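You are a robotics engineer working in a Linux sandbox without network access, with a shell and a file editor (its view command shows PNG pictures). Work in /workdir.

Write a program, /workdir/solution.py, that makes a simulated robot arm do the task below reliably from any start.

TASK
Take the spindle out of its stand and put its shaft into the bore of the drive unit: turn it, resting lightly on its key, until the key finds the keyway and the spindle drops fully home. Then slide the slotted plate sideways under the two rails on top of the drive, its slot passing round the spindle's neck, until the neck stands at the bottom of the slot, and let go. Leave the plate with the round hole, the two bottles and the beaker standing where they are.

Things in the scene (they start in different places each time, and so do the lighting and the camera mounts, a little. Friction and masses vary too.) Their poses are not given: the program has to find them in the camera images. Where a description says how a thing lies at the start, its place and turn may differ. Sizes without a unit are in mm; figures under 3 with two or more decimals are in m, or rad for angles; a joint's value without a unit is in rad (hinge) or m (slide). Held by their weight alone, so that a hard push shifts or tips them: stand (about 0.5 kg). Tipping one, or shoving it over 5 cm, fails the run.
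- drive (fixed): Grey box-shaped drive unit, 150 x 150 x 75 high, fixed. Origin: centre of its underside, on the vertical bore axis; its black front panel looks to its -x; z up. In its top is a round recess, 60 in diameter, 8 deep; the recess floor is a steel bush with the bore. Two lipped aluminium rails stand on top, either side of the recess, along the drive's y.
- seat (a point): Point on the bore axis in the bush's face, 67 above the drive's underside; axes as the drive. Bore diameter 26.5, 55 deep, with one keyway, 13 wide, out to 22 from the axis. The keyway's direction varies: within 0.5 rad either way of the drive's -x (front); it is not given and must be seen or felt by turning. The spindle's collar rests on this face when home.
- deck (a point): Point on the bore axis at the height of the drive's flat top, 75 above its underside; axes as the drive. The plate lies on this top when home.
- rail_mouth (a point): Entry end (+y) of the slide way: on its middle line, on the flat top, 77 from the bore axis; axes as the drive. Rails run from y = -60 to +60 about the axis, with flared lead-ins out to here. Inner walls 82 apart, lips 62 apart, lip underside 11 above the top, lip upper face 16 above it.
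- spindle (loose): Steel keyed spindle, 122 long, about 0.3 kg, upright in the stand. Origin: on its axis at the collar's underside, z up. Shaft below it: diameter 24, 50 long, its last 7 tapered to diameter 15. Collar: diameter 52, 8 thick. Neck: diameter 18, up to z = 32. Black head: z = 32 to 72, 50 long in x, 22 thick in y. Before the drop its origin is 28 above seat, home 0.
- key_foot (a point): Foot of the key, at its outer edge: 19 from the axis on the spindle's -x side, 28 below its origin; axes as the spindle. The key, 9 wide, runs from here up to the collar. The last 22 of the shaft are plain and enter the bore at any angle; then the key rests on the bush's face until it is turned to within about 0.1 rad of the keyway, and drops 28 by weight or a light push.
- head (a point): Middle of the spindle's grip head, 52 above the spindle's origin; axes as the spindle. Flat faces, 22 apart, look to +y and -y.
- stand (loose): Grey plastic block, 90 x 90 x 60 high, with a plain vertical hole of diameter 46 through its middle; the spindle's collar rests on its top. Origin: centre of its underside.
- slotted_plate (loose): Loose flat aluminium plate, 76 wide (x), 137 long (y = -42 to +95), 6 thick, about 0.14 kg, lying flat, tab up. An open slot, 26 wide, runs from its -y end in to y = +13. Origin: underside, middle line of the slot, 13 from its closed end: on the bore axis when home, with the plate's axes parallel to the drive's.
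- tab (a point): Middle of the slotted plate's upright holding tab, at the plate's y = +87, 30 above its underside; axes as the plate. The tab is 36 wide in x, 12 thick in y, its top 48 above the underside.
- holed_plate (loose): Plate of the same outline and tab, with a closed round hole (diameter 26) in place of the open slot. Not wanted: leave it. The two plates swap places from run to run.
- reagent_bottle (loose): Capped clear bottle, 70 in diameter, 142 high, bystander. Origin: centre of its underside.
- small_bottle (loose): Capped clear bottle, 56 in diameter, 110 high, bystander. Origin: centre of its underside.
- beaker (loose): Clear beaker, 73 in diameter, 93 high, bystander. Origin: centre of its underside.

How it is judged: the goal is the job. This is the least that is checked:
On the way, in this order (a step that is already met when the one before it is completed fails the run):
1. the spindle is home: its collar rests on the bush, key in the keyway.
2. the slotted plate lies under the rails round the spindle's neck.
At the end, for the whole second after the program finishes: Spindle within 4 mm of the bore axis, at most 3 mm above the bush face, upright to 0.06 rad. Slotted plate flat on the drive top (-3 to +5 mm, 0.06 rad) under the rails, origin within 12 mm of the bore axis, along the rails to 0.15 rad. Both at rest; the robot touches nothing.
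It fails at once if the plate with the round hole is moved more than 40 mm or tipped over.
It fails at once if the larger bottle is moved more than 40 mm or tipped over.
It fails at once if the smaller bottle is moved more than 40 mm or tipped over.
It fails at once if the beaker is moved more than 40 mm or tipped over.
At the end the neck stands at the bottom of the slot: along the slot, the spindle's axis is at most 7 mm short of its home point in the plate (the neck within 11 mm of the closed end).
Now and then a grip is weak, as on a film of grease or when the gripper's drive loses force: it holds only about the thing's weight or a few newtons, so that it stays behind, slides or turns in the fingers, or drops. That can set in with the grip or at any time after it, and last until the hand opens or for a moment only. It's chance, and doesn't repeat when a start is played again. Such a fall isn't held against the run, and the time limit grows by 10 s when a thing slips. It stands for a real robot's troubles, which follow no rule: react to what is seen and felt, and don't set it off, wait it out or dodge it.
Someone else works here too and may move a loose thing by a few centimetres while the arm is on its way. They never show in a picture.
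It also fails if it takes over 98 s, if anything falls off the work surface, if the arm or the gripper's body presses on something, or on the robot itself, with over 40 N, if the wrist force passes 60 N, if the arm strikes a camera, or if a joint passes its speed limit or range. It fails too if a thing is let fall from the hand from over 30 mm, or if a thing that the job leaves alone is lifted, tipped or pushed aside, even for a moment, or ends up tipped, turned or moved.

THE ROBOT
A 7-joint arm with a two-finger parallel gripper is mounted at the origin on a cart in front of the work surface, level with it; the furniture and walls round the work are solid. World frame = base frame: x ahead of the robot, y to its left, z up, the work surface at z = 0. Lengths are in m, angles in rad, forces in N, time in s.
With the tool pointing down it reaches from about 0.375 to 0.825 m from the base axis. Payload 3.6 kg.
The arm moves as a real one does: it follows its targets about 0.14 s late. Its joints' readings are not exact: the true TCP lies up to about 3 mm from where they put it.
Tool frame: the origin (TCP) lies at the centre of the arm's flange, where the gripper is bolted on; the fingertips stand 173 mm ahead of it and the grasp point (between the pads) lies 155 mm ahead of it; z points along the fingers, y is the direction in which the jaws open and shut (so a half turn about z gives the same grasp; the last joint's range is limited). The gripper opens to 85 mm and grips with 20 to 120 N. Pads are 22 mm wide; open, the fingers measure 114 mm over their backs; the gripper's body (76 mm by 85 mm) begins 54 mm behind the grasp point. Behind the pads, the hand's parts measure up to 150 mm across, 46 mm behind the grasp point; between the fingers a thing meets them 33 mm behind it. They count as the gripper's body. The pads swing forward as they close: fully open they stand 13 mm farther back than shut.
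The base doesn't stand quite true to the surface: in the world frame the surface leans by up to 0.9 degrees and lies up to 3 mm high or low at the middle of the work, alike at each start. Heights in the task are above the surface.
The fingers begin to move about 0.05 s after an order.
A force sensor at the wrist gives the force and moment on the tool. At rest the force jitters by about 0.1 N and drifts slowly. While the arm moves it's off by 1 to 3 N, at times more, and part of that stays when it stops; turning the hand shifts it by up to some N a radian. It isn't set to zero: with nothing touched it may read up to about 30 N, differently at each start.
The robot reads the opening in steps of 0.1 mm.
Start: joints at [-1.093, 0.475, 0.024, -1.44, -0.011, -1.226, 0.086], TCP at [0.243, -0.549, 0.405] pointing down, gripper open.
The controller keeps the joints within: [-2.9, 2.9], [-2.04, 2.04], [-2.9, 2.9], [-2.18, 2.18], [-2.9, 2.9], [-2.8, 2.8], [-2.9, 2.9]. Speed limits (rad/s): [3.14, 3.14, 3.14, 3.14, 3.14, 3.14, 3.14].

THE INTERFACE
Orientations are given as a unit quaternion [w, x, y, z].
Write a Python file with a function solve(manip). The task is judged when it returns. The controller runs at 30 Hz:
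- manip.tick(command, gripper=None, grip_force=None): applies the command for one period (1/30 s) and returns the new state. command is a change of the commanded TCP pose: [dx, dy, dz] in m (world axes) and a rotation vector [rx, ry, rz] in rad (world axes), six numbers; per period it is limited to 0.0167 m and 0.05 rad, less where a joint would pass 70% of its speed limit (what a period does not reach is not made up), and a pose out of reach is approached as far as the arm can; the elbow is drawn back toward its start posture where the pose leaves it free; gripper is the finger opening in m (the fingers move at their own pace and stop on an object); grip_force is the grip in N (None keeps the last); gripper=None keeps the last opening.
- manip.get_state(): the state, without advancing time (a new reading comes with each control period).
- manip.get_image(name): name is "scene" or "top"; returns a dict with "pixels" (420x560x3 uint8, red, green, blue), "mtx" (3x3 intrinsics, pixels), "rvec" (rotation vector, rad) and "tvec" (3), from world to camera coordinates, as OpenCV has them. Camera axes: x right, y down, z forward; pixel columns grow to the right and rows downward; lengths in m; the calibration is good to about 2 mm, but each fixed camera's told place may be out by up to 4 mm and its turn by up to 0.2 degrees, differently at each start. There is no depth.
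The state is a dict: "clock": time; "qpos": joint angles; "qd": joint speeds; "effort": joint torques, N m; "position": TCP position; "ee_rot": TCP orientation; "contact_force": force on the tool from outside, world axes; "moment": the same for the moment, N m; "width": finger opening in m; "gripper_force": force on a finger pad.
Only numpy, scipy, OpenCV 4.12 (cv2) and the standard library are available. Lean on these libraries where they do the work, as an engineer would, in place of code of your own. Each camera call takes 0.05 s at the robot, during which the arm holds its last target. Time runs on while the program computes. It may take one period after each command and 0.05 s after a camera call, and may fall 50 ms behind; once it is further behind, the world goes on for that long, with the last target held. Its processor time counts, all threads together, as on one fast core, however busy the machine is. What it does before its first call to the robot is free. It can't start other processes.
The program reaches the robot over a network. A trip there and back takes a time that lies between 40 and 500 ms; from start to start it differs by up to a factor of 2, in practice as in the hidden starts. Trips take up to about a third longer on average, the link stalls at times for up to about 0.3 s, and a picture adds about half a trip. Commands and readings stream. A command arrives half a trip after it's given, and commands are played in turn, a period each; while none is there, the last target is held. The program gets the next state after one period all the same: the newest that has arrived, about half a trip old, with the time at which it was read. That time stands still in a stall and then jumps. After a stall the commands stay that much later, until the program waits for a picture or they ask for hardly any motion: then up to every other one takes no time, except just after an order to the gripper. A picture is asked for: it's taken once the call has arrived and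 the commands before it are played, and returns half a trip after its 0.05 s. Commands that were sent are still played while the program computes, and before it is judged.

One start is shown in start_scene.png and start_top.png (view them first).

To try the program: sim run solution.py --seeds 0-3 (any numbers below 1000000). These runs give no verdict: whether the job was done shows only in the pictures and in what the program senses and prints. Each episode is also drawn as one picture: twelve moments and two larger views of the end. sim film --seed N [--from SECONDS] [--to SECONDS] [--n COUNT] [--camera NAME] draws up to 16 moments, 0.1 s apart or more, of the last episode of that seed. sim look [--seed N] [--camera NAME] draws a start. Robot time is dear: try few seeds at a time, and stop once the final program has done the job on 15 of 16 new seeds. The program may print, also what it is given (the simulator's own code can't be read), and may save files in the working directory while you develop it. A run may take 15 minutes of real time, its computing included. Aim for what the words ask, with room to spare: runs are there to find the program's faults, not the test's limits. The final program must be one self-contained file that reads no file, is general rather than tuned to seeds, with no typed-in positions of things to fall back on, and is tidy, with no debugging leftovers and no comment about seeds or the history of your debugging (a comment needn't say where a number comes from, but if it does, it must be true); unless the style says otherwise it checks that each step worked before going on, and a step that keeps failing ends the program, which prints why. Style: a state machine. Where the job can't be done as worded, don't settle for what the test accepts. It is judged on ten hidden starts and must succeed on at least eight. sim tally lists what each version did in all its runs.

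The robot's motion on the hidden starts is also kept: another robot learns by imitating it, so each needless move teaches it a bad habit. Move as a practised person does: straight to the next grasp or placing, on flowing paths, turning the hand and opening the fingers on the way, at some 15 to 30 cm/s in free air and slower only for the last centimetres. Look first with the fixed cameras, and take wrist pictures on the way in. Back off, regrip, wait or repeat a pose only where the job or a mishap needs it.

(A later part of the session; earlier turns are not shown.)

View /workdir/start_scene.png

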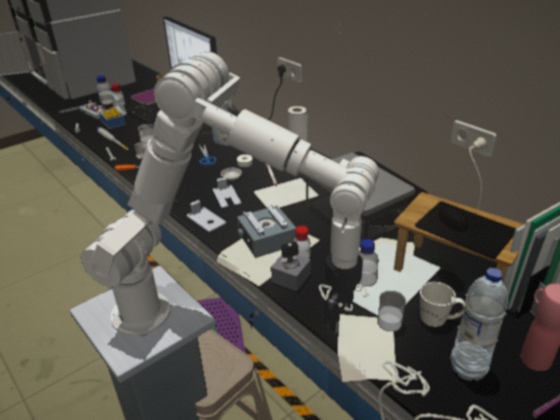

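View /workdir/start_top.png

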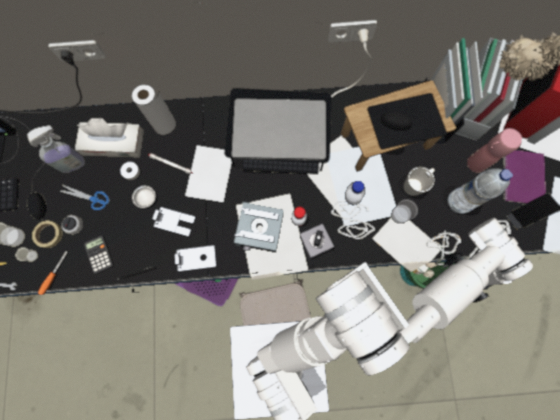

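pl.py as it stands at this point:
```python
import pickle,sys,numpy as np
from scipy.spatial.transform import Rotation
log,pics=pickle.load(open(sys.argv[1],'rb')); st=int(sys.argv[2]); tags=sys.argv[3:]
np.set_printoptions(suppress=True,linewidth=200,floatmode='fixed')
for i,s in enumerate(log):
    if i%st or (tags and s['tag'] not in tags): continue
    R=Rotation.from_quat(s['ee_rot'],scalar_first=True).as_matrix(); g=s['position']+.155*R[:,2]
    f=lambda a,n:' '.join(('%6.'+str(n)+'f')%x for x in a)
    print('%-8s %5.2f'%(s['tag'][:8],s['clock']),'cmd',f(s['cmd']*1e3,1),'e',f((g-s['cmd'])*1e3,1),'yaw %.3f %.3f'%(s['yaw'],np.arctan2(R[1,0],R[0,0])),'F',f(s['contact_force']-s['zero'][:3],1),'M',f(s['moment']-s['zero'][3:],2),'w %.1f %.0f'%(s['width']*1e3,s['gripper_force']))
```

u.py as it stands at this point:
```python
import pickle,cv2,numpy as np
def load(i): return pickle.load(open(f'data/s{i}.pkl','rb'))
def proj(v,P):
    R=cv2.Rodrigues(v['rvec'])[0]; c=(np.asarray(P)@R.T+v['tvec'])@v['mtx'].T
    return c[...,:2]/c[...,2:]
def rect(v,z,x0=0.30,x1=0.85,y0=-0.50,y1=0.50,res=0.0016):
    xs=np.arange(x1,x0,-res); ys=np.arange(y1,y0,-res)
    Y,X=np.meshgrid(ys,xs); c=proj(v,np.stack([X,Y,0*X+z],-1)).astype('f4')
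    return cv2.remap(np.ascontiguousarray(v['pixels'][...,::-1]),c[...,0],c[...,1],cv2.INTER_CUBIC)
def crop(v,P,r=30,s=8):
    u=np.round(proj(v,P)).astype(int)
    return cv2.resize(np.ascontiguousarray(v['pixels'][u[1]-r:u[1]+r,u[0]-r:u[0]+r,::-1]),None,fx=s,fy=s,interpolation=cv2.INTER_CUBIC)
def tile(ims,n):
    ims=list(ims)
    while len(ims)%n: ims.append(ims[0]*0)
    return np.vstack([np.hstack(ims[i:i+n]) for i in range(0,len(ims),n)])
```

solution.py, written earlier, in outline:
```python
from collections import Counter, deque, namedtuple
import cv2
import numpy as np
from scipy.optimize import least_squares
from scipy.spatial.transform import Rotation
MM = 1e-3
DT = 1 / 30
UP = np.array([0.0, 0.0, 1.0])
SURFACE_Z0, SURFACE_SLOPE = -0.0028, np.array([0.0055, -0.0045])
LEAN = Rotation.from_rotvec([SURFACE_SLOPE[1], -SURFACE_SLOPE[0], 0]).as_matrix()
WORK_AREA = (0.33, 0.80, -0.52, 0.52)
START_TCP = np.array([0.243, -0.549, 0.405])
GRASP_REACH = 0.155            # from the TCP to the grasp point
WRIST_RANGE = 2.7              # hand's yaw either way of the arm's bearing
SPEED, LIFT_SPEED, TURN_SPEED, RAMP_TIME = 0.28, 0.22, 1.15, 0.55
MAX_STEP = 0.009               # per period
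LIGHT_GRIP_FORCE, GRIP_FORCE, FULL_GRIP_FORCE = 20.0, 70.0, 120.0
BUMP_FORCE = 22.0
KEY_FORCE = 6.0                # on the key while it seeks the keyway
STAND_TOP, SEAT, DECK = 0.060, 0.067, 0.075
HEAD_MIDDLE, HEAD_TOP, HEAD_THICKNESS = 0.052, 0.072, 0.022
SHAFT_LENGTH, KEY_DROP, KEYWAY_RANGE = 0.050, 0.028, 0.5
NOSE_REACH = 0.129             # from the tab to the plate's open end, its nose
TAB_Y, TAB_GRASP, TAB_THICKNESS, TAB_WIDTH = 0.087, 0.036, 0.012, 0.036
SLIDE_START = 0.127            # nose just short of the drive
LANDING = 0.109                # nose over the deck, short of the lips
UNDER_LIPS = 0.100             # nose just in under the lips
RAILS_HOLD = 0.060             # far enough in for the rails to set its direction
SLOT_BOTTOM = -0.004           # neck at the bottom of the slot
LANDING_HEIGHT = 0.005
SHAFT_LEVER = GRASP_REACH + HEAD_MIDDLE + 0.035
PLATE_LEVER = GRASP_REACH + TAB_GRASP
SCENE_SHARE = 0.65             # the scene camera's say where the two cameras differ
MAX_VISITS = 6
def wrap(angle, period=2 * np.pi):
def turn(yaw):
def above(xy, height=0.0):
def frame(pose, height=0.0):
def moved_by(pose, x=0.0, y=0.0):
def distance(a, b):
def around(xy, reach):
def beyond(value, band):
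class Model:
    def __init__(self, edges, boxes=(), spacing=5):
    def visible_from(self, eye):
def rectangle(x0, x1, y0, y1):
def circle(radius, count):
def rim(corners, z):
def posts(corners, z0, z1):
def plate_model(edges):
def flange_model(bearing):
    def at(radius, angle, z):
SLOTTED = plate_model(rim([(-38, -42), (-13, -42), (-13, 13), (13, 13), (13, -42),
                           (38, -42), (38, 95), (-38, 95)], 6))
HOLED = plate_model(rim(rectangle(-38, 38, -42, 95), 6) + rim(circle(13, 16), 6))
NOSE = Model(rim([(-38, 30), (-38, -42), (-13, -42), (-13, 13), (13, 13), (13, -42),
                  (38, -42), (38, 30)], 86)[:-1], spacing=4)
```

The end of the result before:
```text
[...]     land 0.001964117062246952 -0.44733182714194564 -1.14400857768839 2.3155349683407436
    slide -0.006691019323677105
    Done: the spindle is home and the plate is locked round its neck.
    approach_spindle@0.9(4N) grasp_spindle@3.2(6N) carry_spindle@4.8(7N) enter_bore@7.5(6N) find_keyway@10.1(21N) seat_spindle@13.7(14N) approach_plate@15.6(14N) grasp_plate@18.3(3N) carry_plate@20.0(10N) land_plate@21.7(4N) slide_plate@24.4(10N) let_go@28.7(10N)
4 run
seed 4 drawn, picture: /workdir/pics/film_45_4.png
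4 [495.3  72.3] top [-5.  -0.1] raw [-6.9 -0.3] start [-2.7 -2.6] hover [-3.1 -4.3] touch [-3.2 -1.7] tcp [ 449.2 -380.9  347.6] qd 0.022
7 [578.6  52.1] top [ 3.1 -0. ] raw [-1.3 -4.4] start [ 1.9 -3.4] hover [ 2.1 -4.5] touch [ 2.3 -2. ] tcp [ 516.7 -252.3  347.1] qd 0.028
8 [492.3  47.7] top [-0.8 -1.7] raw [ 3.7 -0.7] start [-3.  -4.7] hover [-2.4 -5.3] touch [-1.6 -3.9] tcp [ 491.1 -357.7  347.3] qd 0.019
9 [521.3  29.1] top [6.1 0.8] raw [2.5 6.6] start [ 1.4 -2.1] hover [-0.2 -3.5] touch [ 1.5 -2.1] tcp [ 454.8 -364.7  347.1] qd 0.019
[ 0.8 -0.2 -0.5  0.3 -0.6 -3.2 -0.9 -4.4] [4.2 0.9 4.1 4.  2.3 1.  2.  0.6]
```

```bash
cd /workdir; python3 pl.py logs/L7.pkl 4 | awk '$2>10.3 && $2<16.3' | cut -c1-150; python3 - <<'E'
from u import *; from solution import *
for k,t in ((8,15.2),(9,17.5),(3,18.9),(2,21.5)):
    log,pics=pickle.load(open(f'logs/L{k}.pkl','rb')); P=[p for p in pics if p[3]=='approach_plate'][0]; pl=P[4]['plate']; s=min(log,key=lambda s:abs(s['clock']-t))
    g=s['position']-[0,0,.155]; h=P[2]['position']-[0,0,.155]
    print(k,'pic at',P[2]['clock'],[(np.linalg.norm(g-above(moved_by(pl,y=y),z)).round(3),np.linalg.norm(h-above(moved_by(pl,y=y),z)).round(3)) for y,z in ((0,0),(.03,.01),(.087,.03))], (g-above(moved_by(pl,y=.087))).round(3))
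ims=[]
log,pics=pickle.load(open('logs/L8.pkl','rb')); pl=pics[3][4]['plate']
for p in (pics[0],pics[1],pics[3],pics[4]): ims.append(crop(p[1],above(pl,.02),40,6))
log,pics=pickle.load(open('logs/L7.pkl','rb')); d=pics[3][4]['drive']
for p in pics[3:]: ims.append(crop(p[1],above(d,.1),40,6))
cv2.imwrite('a.png',tile(ims,4))
E
sim film --seed 8 --from 15.0 --to 15.8 --n 4 --camera top
```

View /workdir/a.png

```text
enter_bo 10.43 cmd  581.0   49.2  146.7 e   -0.4    0.1    1.0 yaw -0.615 -0.619 F   -2.0   -1.0    0.7 M  -0.23   0.53  -0.01 w 21.6 68
enter_bo 10.57 cmd  581.0   49.2  146.3 e   -0.4    0.1    0.6 yaw -0.615 -0.619 F   -2.3   -1.0    1.0 M  -0.28   0.64   0.00 w 21.6 68
enter_bo 10.70 cmd  580.9   49.2  145.9 e   -0.2    0.1    0.9 yaw -0.615 -0.619 F   -3.4   -1.2    5.1 M  -0.28   0.93   0.01 w 21.6 68
find_key 10.83 cmd  580.8   49.2  147.1 e   -0.0    0.0   -0.4 yaw -0.573 -0.619 F   -4.3   -1.5    9.5 M  -0.30   1.22   0.01 w 21.6 69
find_key 10.97 cmd  580.6   49.2  147.2 e    0.1   -0.0   -0.5 yaw -0.517 -0.618 F   -4.2   -1.3   10.4 M  -0.26   1.23  -0.01 w 21.6 69
find_key 11.09 cmd  580.5   49.2  147.3 e    0.4    0.1   -0.6 yaw -0.461 -0.599 F   -5.0   -2.3   12.3 M  -0.49   1.49  -0.04 w 21.6 68
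find_key 11.23 cmd  580.2   49.2  147.5 e    1.0   -0.2   -1.1 yaw -0.405 -0.547 F   -6.2   -1.2   22.1 M  -0.15   1.79  -0.06 w 21.6 69
find_key 11.37 cmd  580.0   49.2  147.9 e    1.2   -0.1   -1.5 yaw -0.349 -0.492 F   -4.4   -1.1   20.2 M  -0.19   1.37  -0.06 w 21.6 69
find_key 11.37 cmd  579.8   49.2  148.1 e    1.3   -0.1   -1.7 yaw -0.321 -0.492 F   -4.4   -1.1   20.2 M  -0.19   1.37  -0.06 w 21.6 69
find_key 11.63 cmd  579.8   49.2  148.1 e    1.1    0.1   -1.6 yaw -0.321 -0.388 F   -2.6   -1.2   17.1 M  -0.19   0.83  -0.06 w 21.6 68
find_key 11.75 cmd  579.8   49.2  148.4 e    1.1    0.1   -1.8 yaw -0.279 -0.374 F   -2.4   -1.3   16.8 M  -0.20   0.80  -0.05 w 21.6 68
find_key 11.90 cmd  579.7   49.2  148.6 e    1.1    0.2   -2.1 yaw -0.223 -0.347 F   -2.3   -0.4   15.2 M  -0.22   0.66  -0.05 w 21.6 68
find_key 12.03 cmd  579.6   49.2  148.8 e    1.1    0.3   -2.3 yaw -0.181 -0.332 F   -1.9   -1.1   15.0 M  -0.24   0.68  -0.05 w 21.6 68
find_key 12.16 cmd  579.5   49.2  149.0 e    1.1    0.3   -2.5 yaw -0.139 -0.321 F   -1.9   -1.1   15.0 M  -0.23   0.71  -0.05 w 21.6 68
find_key 12.30 cmd  579.5   49.2  149.2 e    1.1    0.4   -2.7 yaw -0.083 -0.279 F   -1.7   -1.2   13.2 M  -0.29   0.56  -0.03 w 21.6 68
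find_key 12.43 cmd  579.4   49.2  149.4 e    1.0    0.5   -2.9 yaw -0.027 -0.225 F   -2.1   -1.4   11.5 M  -0.29   0.44  -0.02 w 21.6 68
find_key 12.55 cmd  579.4   49.2  149.6 e    1.0    0.6   -3.0 yaw 0.029 -0.192 F   -1.6   -1.2   10.5 M  -0.30   0.38  -0.02 w 21.6 68
find_key 12.70 cmd  579.4   49.2  149.7 e    0.9    0.7   -3.1 yaw 0.085 -0.139 F   -1.6   -1.1    9.6 M  -0.31   0.28  -0.01 w 21.6 68
find_key 12.82 cmd  579.4   49.2  149.8 e    0.8    0.9   -3.2 yaw 0.141 -0.092 F   -0.8   -1.2    8.3 M  -0.32   0.22  -0.01 w 21.6 68
find_key 12.97 cmd  579.4   49.2  149.8 e    0.6    0.9   -3.3 yaw 0.197 -0.029 F   -1.2   -1.0    6.9 M  -0.34   0.18  -0.00 w 21.6 68
find_key 13.09 cmd  579.4   49.2  149.9 e    0.5    0.9   -3.4 yaw 0.253 0.023 F   -1.2   -1.4    5.7 M  -0.36   0.11   0.02 w 21.6 68
find_key 13.22 cmd  579.4   49.2  149.8 e   -0.0    0.9   -4.1 yaw 0.309 0.078 F   -0.5   -1.8   -0.2 M  -0.41  -0.09   0.02 w 21.6 68
find_key 13.36 cmd  579.4   49.2  149.6 e    0.1    0.9   -3.9 yaw 0.309 0.135 F   -0.7   -1.8    0.3 M  -0.41  -0.07   0.03 w 21.6 68
find_key 13.50 cmd  579.4   49.1  149.1 e    0.1    1.0   -3.4 yaw 0.309 0.195 F   -0.7   -1.4    0.4 M  -0.39  -0.07   0.04 w 21.6 68
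find_key 13.63 cmd  579.4   49.1  148.4 e    0.1    1.1   -2.7 yaw 0.309 0.251 F   -1.0   -1.7    0.6 M  -0.35  -0.07   0.05 w 21.6 68
find_key 13.77 cmd  579.4   49.1  147.6 e    0.1    1.1   -1.8 yaw 0.309 0.293 F   -1.0   -1.7    0.1 M  -0.36  -0.03   0.06 w 21.6 68
find_key 13.89 cmd  579.4   49.1  146.8 e    0.0    1.1   -0.0 yaw 0.309 0.305 F   -1.2   -0.3    0.2 M  -0.01   0.03   0.05 w 21.6 68
find_key 14.03 cmd  579.4   49.1  146.0 e   -0.5    0.5    1.2 yaw 0.309 0.306 F   -1.3    0.3    0.3 M   0.01   0.03   0.06 w 21.6 68
find_key 14.13 cmd  579.4   49.1  145.2 e   -1.1    0.2    2.0 yaw 0.309 0.305 F   -1.4   -0.2    0.3 M   0.01   0.03   0.05 w 21.6 68
find_key 14.29 cmd  579.4   49.1  144.4 e   -1.3    0.1    2.9 yaw 0.309 0.305 F   -1.3   -0.3    0.3 M   0.00   0.02   0.06 w 21.6 68
find_key 14.43 cmd  579.4   49.1  143.6 e   -0.6    0.3    4.4 yaw 0.309 0.305 F   -1.3   -0.1    0.2 M   0.01   0.04   0.06 w 21.6 68
find_key 14.56 cmd  579.4   49.1  142.8 e   -0.2    0.4    4.5 yaw 0.309 0.305 F   -1.2   -0.0   -0.0 M   0.01   0.05   0.05 w 21.6 68
find_key 14.70 cmd  579.4   49.1  142.0 e   -0.0    0.3    4.2 yaw 0.309 0.305 F   -1.8    0.2    5.3 M   0.02   0.15   0.05 w 21.6 68
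find_key 14.80 cmd  579.4   49.1  142.0 e    0.3    0.5    3.3 yaw 0.365 0.303 F   -1.5    0.5    0.5 M   0.14   0.04   0.05 w 21.6 67
seat_spi 14.96 cmd  579.4   49.1  139.9 e    0.0    1.0    3.3 yaw 0.379 0.305 F   -1.0    0.0    0.4 M   0.14   0.06   0.04 w 21.6 67
seat_spi 15.10 cmd  579.4   49.1  135.9 e   -0.2    0.9    6.3 yaw 0.379 0.305 F   -1.3    0.6    0.6 M   0.18   0.05   0.04 w 21.6 67
seat_spi 15.21 cmd  579.4   49.1  131.9 e   -0.3    1.0    9.9 yaw 0.379 0.315 F   -1.3    0.1    0.5 M   0.05   0.07  -0.01 w 21.6 67
seat_spi 15.36 cmd  579.4   49.1  127.9 e   -0.1    1.0   13.8 yaw 0.379 0.354 F   -2.0    1.4    2.4 M   0.34   0.19  -0.21 w 21.3 67
seat_spi 15.50 cmd  579.3   49.1  123.9 e    0.8    1.4   16.6 yaw 0.376 0.371 F   -5.2    0.0    7.3 M  -0.19   1.01  -0.31 w 21.3 69
seat_spi 15.63 cmd  579.2   49.1  120.9 e    0.9    1.4   15.9 yaw 0.372 0.375 F   -6.1    0.3   10.5 M   0.01   1.19  -0.50 w 21.3 69
seat_spi 15.75 cmd  579.2   49.1  139.1 e    0.9    1.5   -5.5 yaw 0.372 0.375 F   -6.2    0.8   12.6 M   0.09   1.37  -0.61 w 21.3 69
seat_spi 15.89 cmd  579.2   49.1  139.1 e    1.1    1.5   -9.8 yaw 0.372 0.374 F   -6.1    1.3   12.1 M   0.15   1.25  -0.58 w 21.3 69
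approach 16.03 cmd  579.3   49.2  139.2 e    1.0    1.4  -13.9 yaw 0.372 0.372 F   -6.4    1.4   13.0 M   0.16   1.24  -0.61 w 21.3 70
approach 16.16 cmd  580.1   50.5  141.6 e   -0.2   -0.0  -17.3 yaw 0.375 0.369 F   -0.2    0.7   -8.4 M  -0.09  -0.08  -0.53 w 21.2 69
8 pic at 15.7917 [(np.float64(0.194), np.float64(0.136)), (np.float64(0.178), np.float64(0.11)), (np.float64(0.162), np.float64(0.072))] [-0.052 -0.076  0.163]
9 pic at 18.2917 [(np.float64(0.209), np.float64(0.136)), (np.float64(0.204), np.float64(0.11)), (np.float64(0.206), np.float64(0.072))] [-0.022 -0.148  0.172]
3 pic at 20.3667 [(np.float64(0.306), np.float64(0.135)), (np.float64(0.326), np.float64(0.109)), (np.float64(0.368), np.float64(0.072))] [ 0.021 -0.339  0.172]
2 pic at 21.9833 [(np.float64(0.214), np.float64(0.134)), (np.float64(0.187), np.float64(0.109)), (np.float64(0.139), np.float64(0.075))] [ 0.017 -0.06   0.155]
picture: /workdir/pics/part_2_8.png
```

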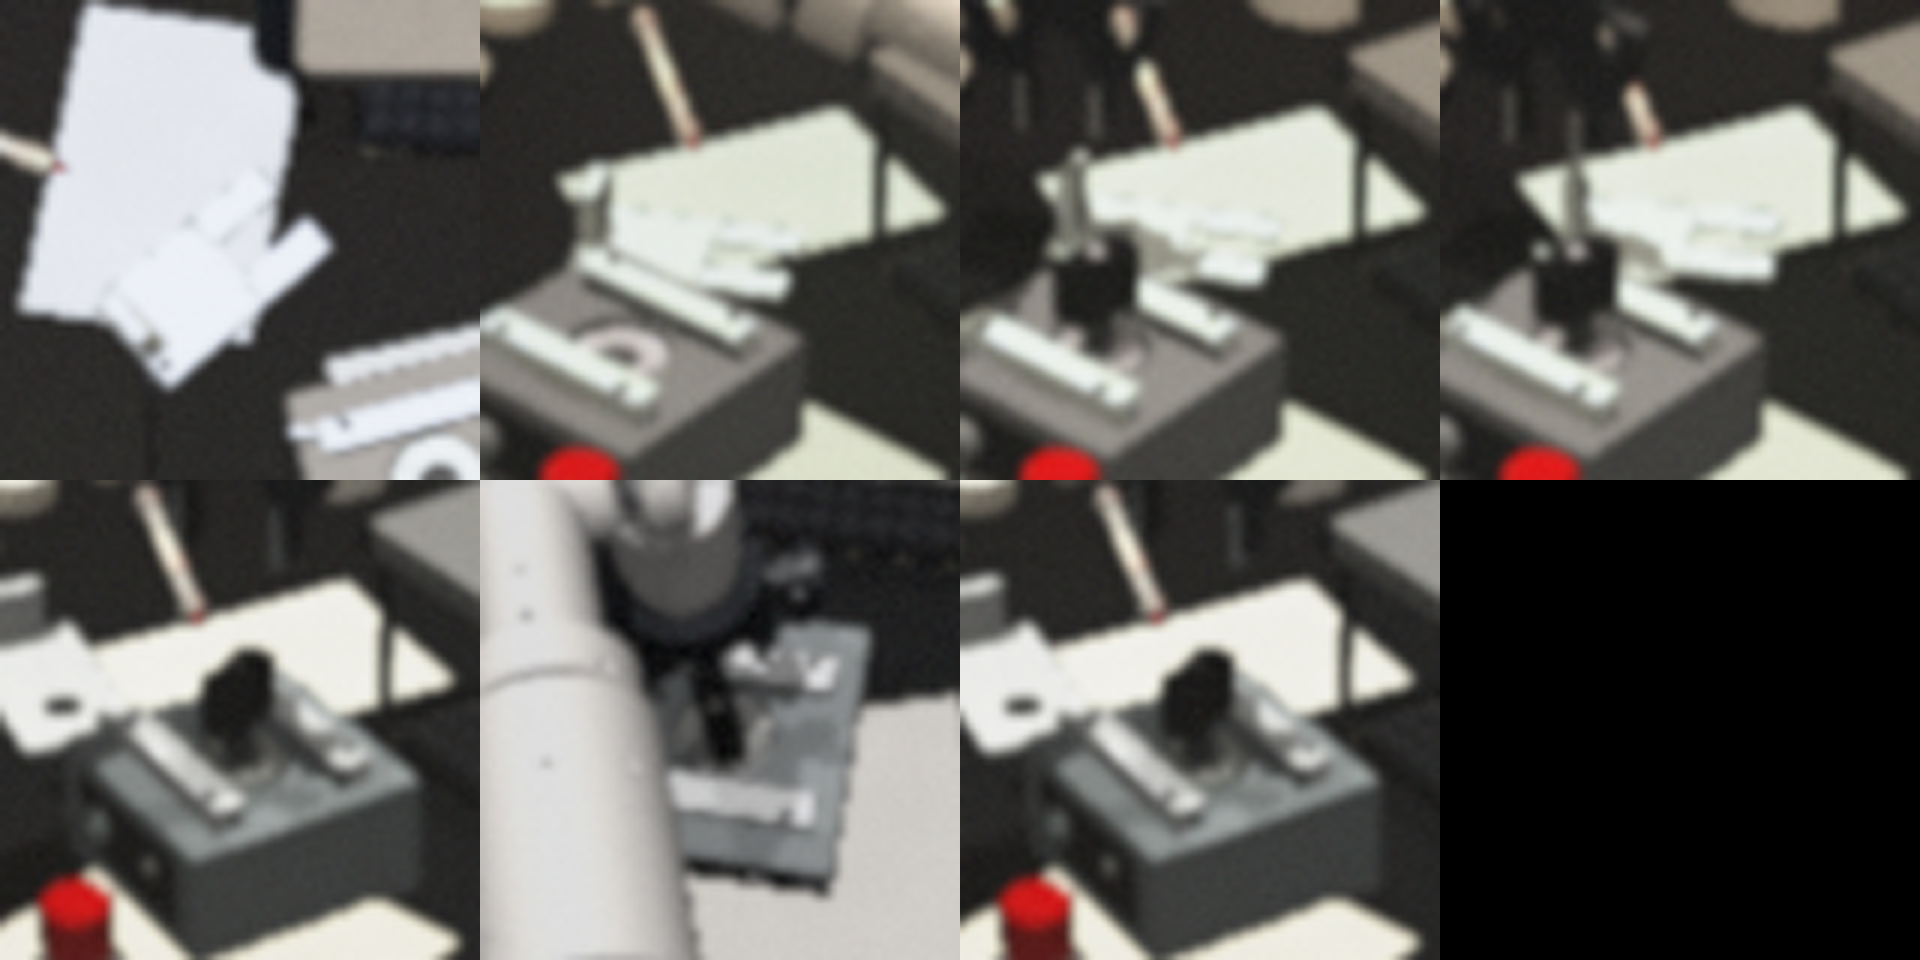

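```bash
cd /workdir; sim film --seed 8 --from 15.6 --to 15.8 --n 1 --camera top; sim film --seed 9 --from 18.2 --to 18.3 --n 1 --camera top;  sim film --seed 4 --from 14.8 --to 14.9 --n 1 --camera top; sim film --seed 6 --from 17.9 --to 18 --n 1 --camera top; python3 - <<'E'
import cv2,glob,os,numpy as np
fs=sorted(glob.glob('pics/part_*'),key=os.path.getmtime)[-4:]; ims=[cv2.imread(f) for f in fs]; print([i.shape for i in ims]); cv2.imwrite('a.png',np.vstack([np.hstack(ims[:2]),np.hstack(ims[2:])]))
E
```

View /workdir/a.png

```text
picture: /workdir/pics/part_3_8.png
picture: /workdir/pics/part_4_9.png
picture: /workdir/pics/part_5_4.png
picture: /workdir/pics/part_6_6.png
[(450, 1200, 3), (450, 1200, 3), (450, 1200, 3), (450, 1200, 3)]
```

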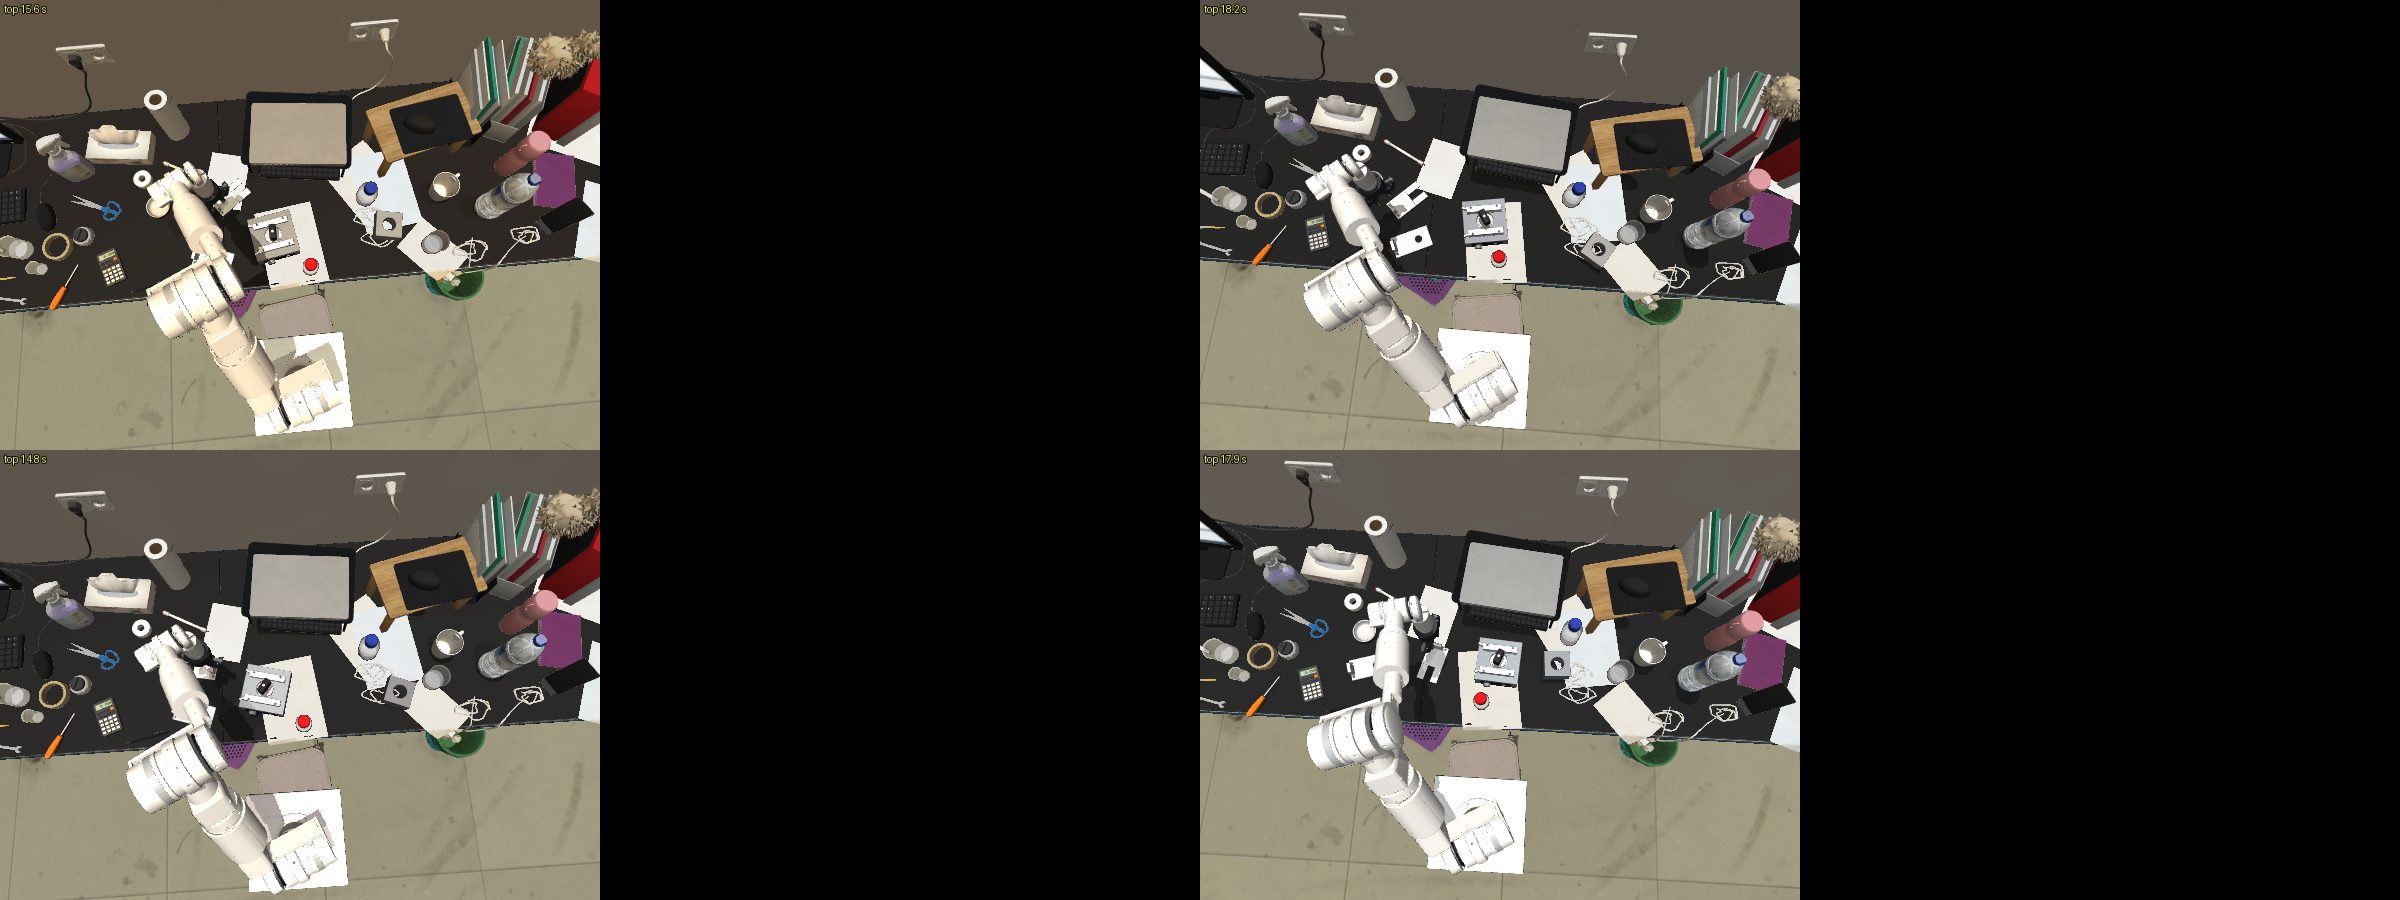

